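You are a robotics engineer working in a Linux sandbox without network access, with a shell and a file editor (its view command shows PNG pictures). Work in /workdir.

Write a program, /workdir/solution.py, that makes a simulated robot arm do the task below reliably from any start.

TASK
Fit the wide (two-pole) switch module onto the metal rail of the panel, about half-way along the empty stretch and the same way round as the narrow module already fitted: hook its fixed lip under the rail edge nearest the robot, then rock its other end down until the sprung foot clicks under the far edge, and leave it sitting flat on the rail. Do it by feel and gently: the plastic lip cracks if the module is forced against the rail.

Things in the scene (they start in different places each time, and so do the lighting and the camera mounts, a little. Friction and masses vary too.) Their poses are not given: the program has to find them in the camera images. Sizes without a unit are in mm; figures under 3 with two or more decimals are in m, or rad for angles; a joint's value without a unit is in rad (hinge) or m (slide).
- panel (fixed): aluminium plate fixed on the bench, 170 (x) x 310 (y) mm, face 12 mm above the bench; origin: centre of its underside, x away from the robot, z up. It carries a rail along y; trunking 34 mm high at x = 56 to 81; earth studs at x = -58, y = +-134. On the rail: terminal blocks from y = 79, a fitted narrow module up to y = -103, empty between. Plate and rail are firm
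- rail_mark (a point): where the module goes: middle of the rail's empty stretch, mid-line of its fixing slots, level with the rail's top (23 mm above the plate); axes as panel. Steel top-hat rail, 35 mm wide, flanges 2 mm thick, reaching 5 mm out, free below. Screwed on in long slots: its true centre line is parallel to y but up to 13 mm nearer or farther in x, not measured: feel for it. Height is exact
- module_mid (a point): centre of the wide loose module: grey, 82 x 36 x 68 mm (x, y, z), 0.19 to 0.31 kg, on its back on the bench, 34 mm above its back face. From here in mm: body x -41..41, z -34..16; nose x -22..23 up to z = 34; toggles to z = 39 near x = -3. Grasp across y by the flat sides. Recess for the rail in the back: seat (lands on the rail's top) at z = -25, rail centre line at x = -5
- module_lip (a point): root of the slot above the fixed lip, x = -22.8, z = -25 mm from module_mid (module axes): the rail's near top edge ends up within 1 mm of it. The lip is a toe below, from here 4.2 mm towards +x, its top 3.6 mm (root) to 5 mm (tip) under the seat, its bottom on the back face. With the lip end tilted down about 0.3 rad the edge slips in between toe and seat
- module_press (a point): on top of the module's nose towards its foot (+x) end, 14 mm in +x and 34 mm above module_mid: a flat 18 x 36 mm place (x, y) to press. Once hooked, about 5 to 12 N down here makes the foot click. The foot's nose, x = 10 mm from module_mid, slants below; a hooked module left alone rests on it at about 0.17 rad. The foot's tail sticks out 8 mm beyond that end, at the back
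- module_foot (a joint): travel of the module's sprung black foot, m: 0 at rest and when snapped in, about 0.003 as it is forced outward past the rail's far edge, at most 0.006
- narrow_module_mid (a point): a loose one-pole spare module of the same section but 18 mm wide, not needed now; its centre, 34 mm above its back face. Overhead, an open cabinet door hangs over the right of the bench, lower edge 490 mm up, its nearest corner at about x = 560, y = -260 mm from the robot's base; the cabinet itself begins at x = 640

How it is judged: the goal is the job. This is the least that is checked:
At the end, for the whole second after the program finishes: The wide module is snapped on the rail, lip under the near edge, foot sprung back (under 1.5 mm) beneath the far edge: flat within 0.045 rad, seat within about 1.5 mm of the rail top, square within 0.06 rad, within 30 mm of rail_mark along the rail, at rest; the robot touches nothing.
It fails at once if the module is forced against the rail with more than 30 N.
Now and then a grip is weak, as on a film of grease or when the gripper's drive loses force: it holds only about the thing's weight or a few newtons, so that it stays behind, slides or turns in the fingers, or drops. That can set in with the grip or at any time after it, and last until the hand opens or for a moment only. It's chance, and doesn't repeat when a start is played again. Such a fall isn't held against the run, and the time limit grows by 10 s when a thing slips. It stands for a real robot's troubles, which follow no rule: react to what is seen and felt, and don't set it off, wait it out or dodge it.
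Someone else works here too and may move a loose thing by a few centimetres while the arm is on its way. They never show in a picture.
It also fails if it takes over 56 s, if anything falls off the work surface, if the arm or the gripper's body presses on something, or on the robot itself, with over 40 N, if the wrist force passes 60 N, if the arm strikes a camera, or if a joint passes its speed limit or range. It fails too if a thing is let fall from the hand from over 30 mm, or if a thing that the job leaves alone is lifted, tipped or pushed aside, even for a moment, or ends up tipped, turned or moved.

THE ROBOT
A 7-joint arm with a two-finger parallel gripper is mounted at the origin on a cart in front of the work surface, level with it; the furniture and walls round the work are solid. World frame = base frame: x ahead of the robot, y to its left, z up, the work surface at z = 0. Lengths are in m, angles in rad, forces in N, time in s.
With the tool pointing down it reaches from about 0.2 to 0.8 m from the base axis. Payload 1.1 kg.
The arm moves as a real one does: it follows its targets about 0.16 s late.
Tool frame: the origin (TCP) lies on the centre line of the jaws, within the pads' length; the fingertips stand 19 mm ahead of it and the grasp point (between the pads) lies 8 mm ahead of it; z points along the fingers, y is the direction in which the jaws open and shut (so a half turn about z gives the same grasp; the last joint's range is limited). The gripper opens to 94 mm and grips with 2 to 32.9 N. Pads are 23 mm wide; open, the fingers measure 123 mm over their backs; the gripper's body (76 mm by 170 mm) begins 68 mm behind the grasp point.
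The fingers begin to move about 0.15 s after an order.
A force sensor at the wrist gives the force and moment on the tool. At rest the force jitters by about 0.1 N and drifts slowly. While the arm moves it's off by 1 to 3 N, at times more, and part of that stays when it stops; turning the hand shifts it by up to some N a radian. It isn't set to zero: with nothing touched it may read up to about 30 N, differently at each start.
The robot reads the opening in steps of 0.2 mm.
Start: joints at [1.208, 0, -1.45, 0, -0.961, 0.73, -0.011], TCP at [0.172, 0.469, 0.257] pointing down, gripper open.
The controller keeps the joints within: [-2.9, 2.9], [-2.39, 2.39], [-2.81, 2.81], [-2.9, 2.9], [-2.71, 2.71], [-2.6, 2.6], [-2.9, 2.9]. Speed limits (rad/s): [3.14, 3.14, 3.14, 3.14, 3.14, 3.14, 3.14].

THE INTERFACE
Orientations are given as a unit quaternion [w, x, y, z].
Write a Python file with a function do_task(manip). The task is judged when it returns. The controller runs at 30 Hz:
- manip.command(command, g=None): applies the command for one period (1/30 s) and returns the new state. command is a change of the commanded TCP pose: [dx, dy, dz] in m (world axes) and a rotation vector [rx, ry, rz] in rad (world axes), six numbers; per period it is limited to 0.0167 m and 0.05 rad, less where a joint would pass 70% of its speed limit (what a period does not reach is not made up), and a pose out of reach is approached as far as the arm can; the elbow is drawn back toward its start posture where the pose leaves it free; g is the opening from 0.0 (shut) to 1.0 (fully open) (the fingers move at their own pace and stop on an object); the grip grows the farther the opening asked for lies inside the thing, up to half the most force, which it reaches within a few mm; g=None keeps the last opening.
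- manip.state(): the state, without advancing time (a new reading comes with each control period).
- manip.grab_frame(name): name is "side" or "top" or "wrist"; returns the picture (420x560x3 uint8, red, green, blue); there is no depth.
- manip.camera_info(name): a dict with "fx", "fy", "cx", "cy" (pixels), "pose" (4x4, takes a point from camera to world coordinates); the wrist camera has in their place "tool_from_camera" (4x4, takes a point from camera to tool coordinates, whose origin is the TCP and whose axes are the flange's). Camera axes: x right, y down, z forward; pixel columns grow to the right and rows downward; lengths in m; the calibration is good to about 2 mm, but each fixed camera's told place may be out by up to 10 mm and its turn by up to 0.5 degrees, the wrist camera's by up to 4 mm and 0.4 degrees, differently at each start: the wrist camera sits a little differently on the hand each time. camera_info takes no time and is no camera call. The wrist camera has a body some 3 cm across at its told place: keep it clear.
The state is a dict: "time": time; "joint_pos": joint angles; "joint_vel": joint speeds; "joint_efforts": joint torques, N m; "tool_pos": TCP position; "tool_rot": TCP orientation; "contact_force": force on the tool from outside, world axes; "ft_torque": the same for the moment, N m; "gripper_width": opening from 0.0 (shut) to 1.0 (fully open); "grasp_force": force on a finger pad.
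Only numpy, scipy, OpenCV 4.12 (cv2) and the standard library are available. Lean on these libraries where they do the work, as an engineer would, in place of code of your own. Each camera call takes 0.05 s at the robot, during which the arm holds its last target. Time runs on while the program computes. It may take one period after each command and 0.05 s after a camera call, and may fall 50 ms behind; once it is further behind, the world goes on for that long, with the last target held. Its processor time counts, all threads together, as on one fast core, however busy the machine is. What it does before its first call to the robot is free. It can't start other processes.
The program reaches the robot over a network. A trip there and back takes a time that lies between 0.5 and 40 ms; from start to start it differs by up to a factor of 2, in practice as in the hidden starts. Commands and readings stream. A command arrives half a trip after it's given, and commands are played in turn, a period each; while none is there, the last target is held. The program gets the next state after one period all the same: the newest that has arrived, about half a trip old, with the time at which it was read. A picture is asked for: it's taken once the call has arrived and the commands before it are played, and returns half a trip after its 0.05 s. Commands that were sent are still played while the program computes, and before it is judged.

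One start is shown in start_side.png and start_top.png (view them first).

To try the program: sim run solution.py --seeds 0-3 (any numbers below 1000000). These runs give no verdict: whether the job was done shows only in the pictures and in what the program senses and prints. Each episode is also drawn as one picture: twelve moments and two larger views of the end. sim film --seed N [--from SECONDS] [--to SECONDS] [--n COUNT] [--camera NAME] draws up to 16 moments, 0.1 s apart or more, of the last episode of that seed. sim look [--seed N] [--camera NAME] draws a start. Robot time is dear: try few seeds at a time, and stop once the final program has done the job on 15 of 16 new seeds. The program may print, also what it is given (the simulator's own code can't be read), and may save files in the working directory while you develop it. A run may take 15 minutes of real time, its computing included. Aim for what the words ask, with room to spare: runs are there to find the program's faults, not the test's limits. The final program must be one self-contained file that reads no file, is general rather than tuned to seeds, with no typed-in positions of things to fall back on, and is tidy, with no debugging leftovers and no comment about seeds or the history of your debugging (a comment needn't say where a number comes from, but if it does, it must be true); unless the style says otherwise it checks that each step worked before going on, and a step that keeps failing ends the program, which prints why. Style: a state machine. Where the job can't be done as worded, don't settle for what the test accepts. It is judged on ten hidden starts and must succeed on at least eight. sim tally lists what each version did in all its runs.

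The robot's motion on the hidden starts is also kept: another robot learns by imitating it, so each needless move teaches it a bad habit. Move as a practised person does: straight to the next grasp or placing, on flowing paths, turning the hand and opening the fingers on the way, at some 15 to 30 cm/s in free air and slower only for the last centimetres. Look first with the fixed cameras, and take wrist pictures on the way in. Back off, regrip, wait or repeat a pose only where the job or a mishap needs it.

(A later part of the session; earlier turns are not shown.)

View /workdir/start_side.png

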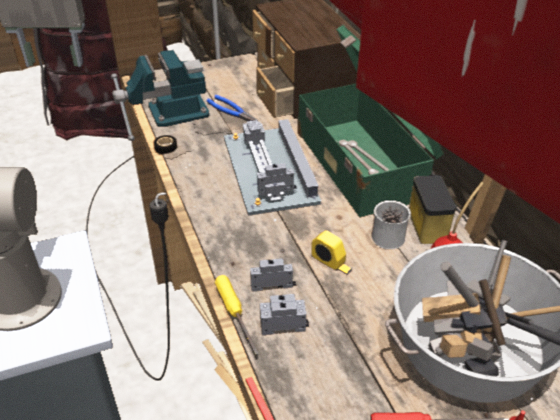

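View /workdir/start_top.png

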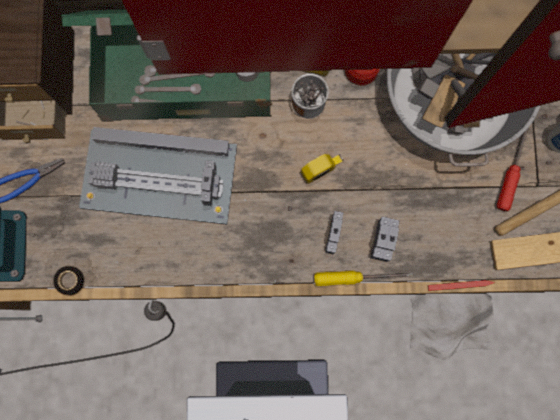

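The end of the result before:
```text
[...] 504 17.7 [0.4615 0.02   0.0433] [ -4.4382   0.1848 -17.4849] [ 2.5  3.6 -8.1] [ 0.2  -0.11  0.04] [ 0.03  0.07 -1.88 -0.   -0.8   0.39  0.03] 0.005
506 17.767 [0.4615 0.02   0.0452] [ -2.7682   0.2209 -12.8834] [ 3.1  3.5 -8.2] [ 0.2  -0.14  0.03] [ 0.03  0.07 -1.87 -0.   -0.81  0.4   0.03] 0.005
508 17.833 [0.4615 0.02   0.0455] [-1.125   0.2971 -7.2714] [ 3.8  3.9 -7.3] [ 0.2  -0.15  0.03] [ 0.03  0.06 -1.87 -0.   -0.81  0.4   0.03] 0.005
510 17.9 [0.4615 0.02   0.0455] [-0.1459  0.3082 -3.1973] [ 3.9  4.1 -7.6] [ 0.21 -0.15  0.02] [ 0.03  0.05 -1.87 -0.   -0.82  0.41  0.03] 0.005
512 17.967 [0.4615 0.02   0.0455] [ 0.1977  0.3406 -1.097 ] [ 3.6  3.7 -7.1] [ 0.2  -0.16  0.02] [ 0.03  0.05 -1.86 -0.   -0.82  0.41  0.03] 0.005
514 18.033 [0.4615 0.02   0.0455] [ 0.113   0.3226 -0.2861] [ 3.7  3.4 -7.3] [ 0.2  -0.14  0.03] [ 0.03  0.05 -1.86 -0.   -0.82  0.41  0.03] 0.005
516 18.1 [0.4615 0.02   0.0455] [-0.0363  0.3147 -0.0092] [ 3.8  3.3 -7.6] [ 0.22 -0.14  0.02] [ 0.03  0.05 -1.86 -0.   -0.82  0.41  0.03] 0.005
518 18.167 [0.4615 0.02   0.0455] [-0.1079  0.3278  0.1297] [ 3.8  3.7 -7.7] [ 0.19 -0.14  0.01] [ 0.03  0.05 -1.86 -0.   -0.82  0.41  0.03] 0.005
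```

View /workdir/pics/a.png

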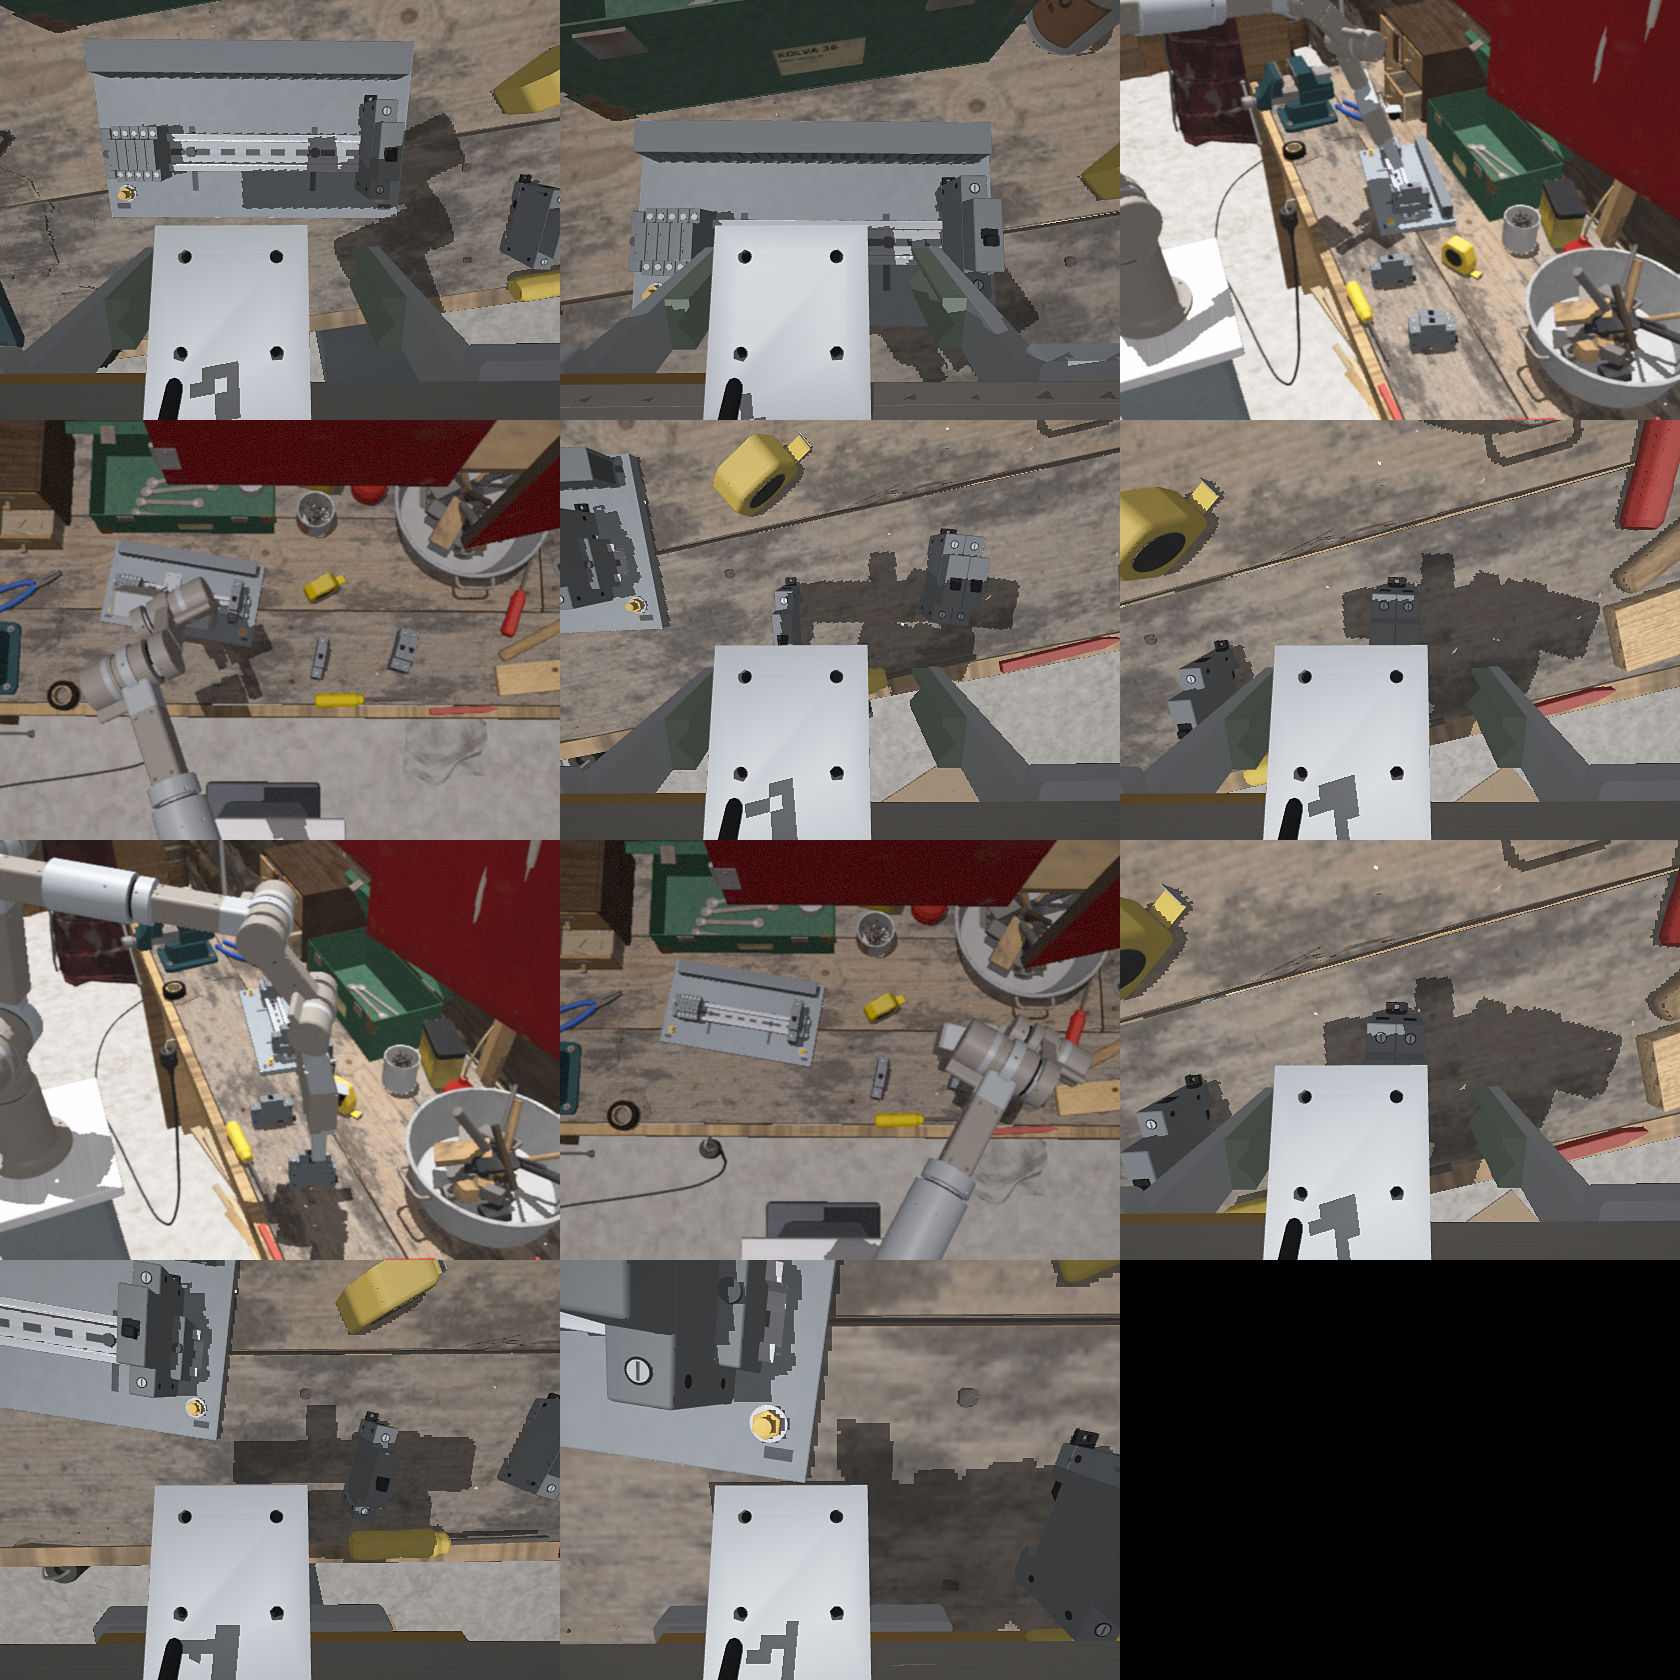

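```bash
cd /workdir; python3 -c "
import cv2,numpy as np,pickle
log,pics=pickle.load(open('data/p1.pkl','rb'))
z=lambda im,x,y,w,h,k: cv2.resize(im[y:y+h,x:x+w,::-1],None,fx=k,fy=k,interpolation=cv2.INTER_CUBIC)
a=z(pics[2][1],60,20,400,210,4)
b=np.hstack([z(pics[6][1],330,95,125,125,4),z(pics[10][1],220,140,125,125,4),z(pics[1][1],260,240,100,125,4),np.zeros((500,200,3),np.uint8)])
cv2.imwrite('pics/a.png',np.vstack([a,np.clip(b*1.5,0,255).astype(np.uint8)]))
def ch(im):
  f=cv2.GaussianBlur(im.astype(np.float32),(0,0),1)+4
  return np.clip(128+600*np.log(f[...,0]/f[...,2]),0,255).astype(np.uint8)
ims=[ch(cv2.imread(f'pics/look_{s}.png')) for s in (3,7,9,11,12,13)]+[ch(pics[i][1][:,:,::-1]) for i in (2,6,10)]
cv2.imwrite('pics/m.png',np.vstack([np.hstack(ims[i:i+3]) for i in range(0,9,3)]))
"
```

View /workdir/pics/a.png

View /workdir/pics/m.png

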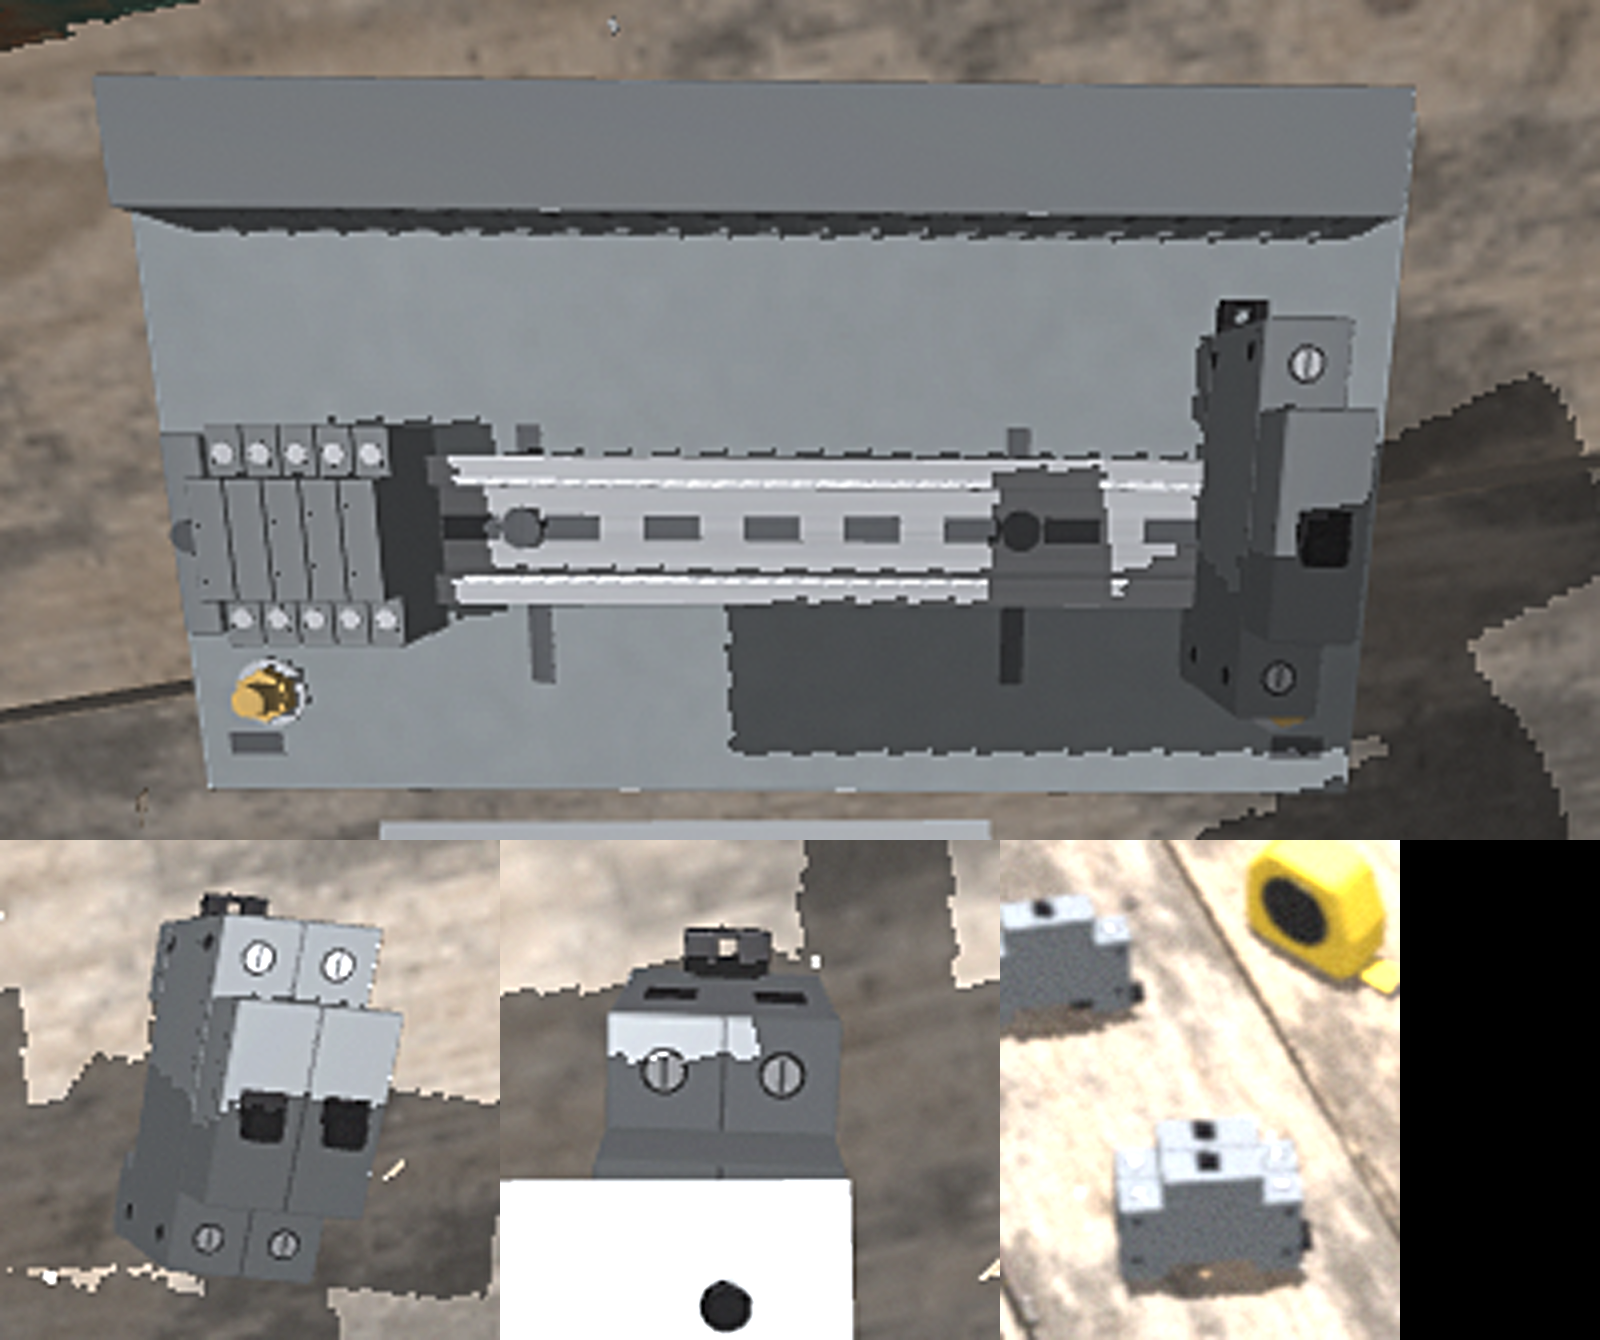

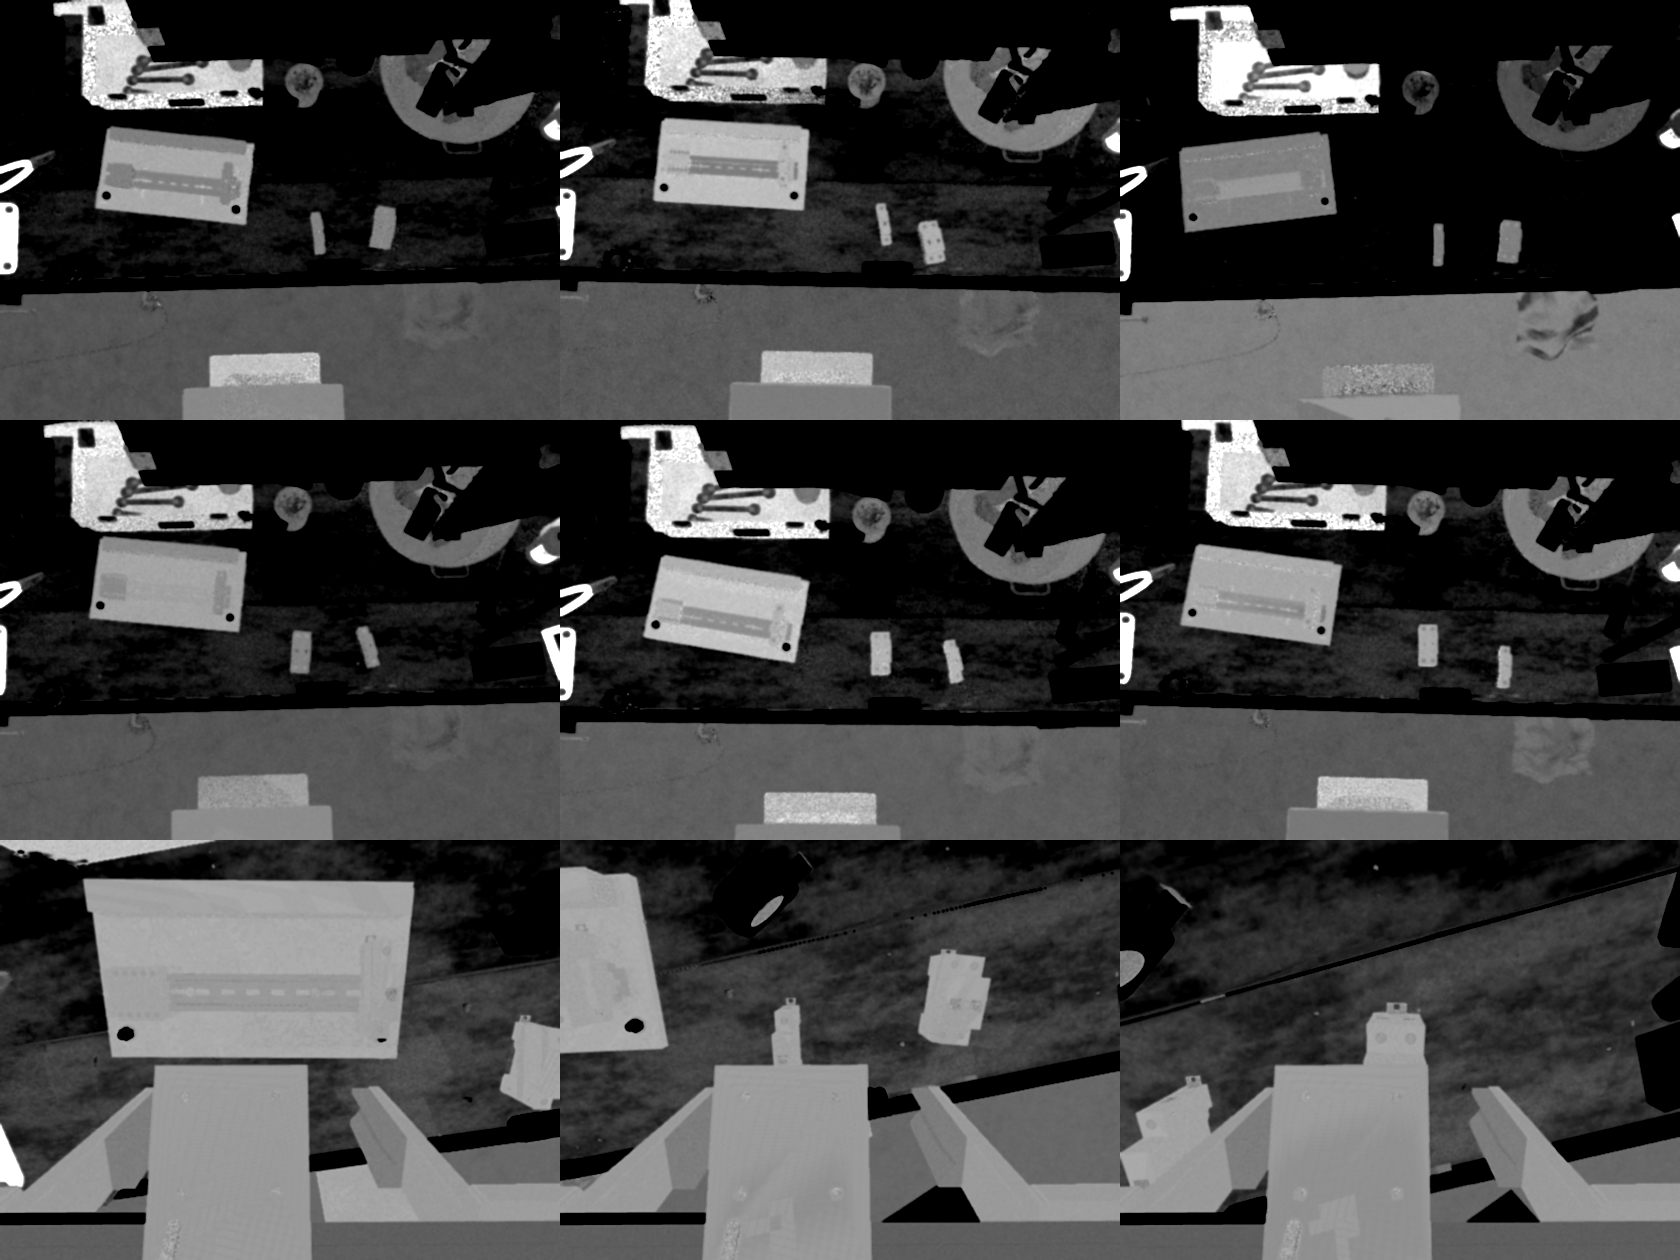

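```bash
cd /workdir; mkdir -p looks; for s in $(seq 1 20); do f=$(sim look --seed $s --camera side | awk '{print $2}'); mv $f looks/side_$s.png; done;  for s in $(seq 1 8); do f=$(sim look --seed $s --camera wrist | awk '{print $2}'); mv $f looks/wrist_$s.png; done; for s in $(seq 2 13); do cp pics/look_$((s+1)).png looks/top_$s.png; done; python3 -c "
import cv2,numpy as np
ims=[cv2.resize(cv2.imread(f'looks/side_{s}.png')[225:375,215:365],None,fx=2.2,fy=2.2,interpolation=cv2.INTER_CUBIC) for s in range(1,21)]
cv2.imwrite('pics/m.png',np.vstack([np.hstack(ims[i:i+5]) for i in range(0,20,5)]))
ims=[cv2.imread(f'looks/wrist_{s}.png')[150:,60:500] for s in range(1,9)]
cv2.imwrite('pics/a.png',np.vstack([np.hstack(ims[i:i+4]) for i in range(0,8,4)]))
"
```

View /workdir/pics/m.png

View /workdir/pics/a.png

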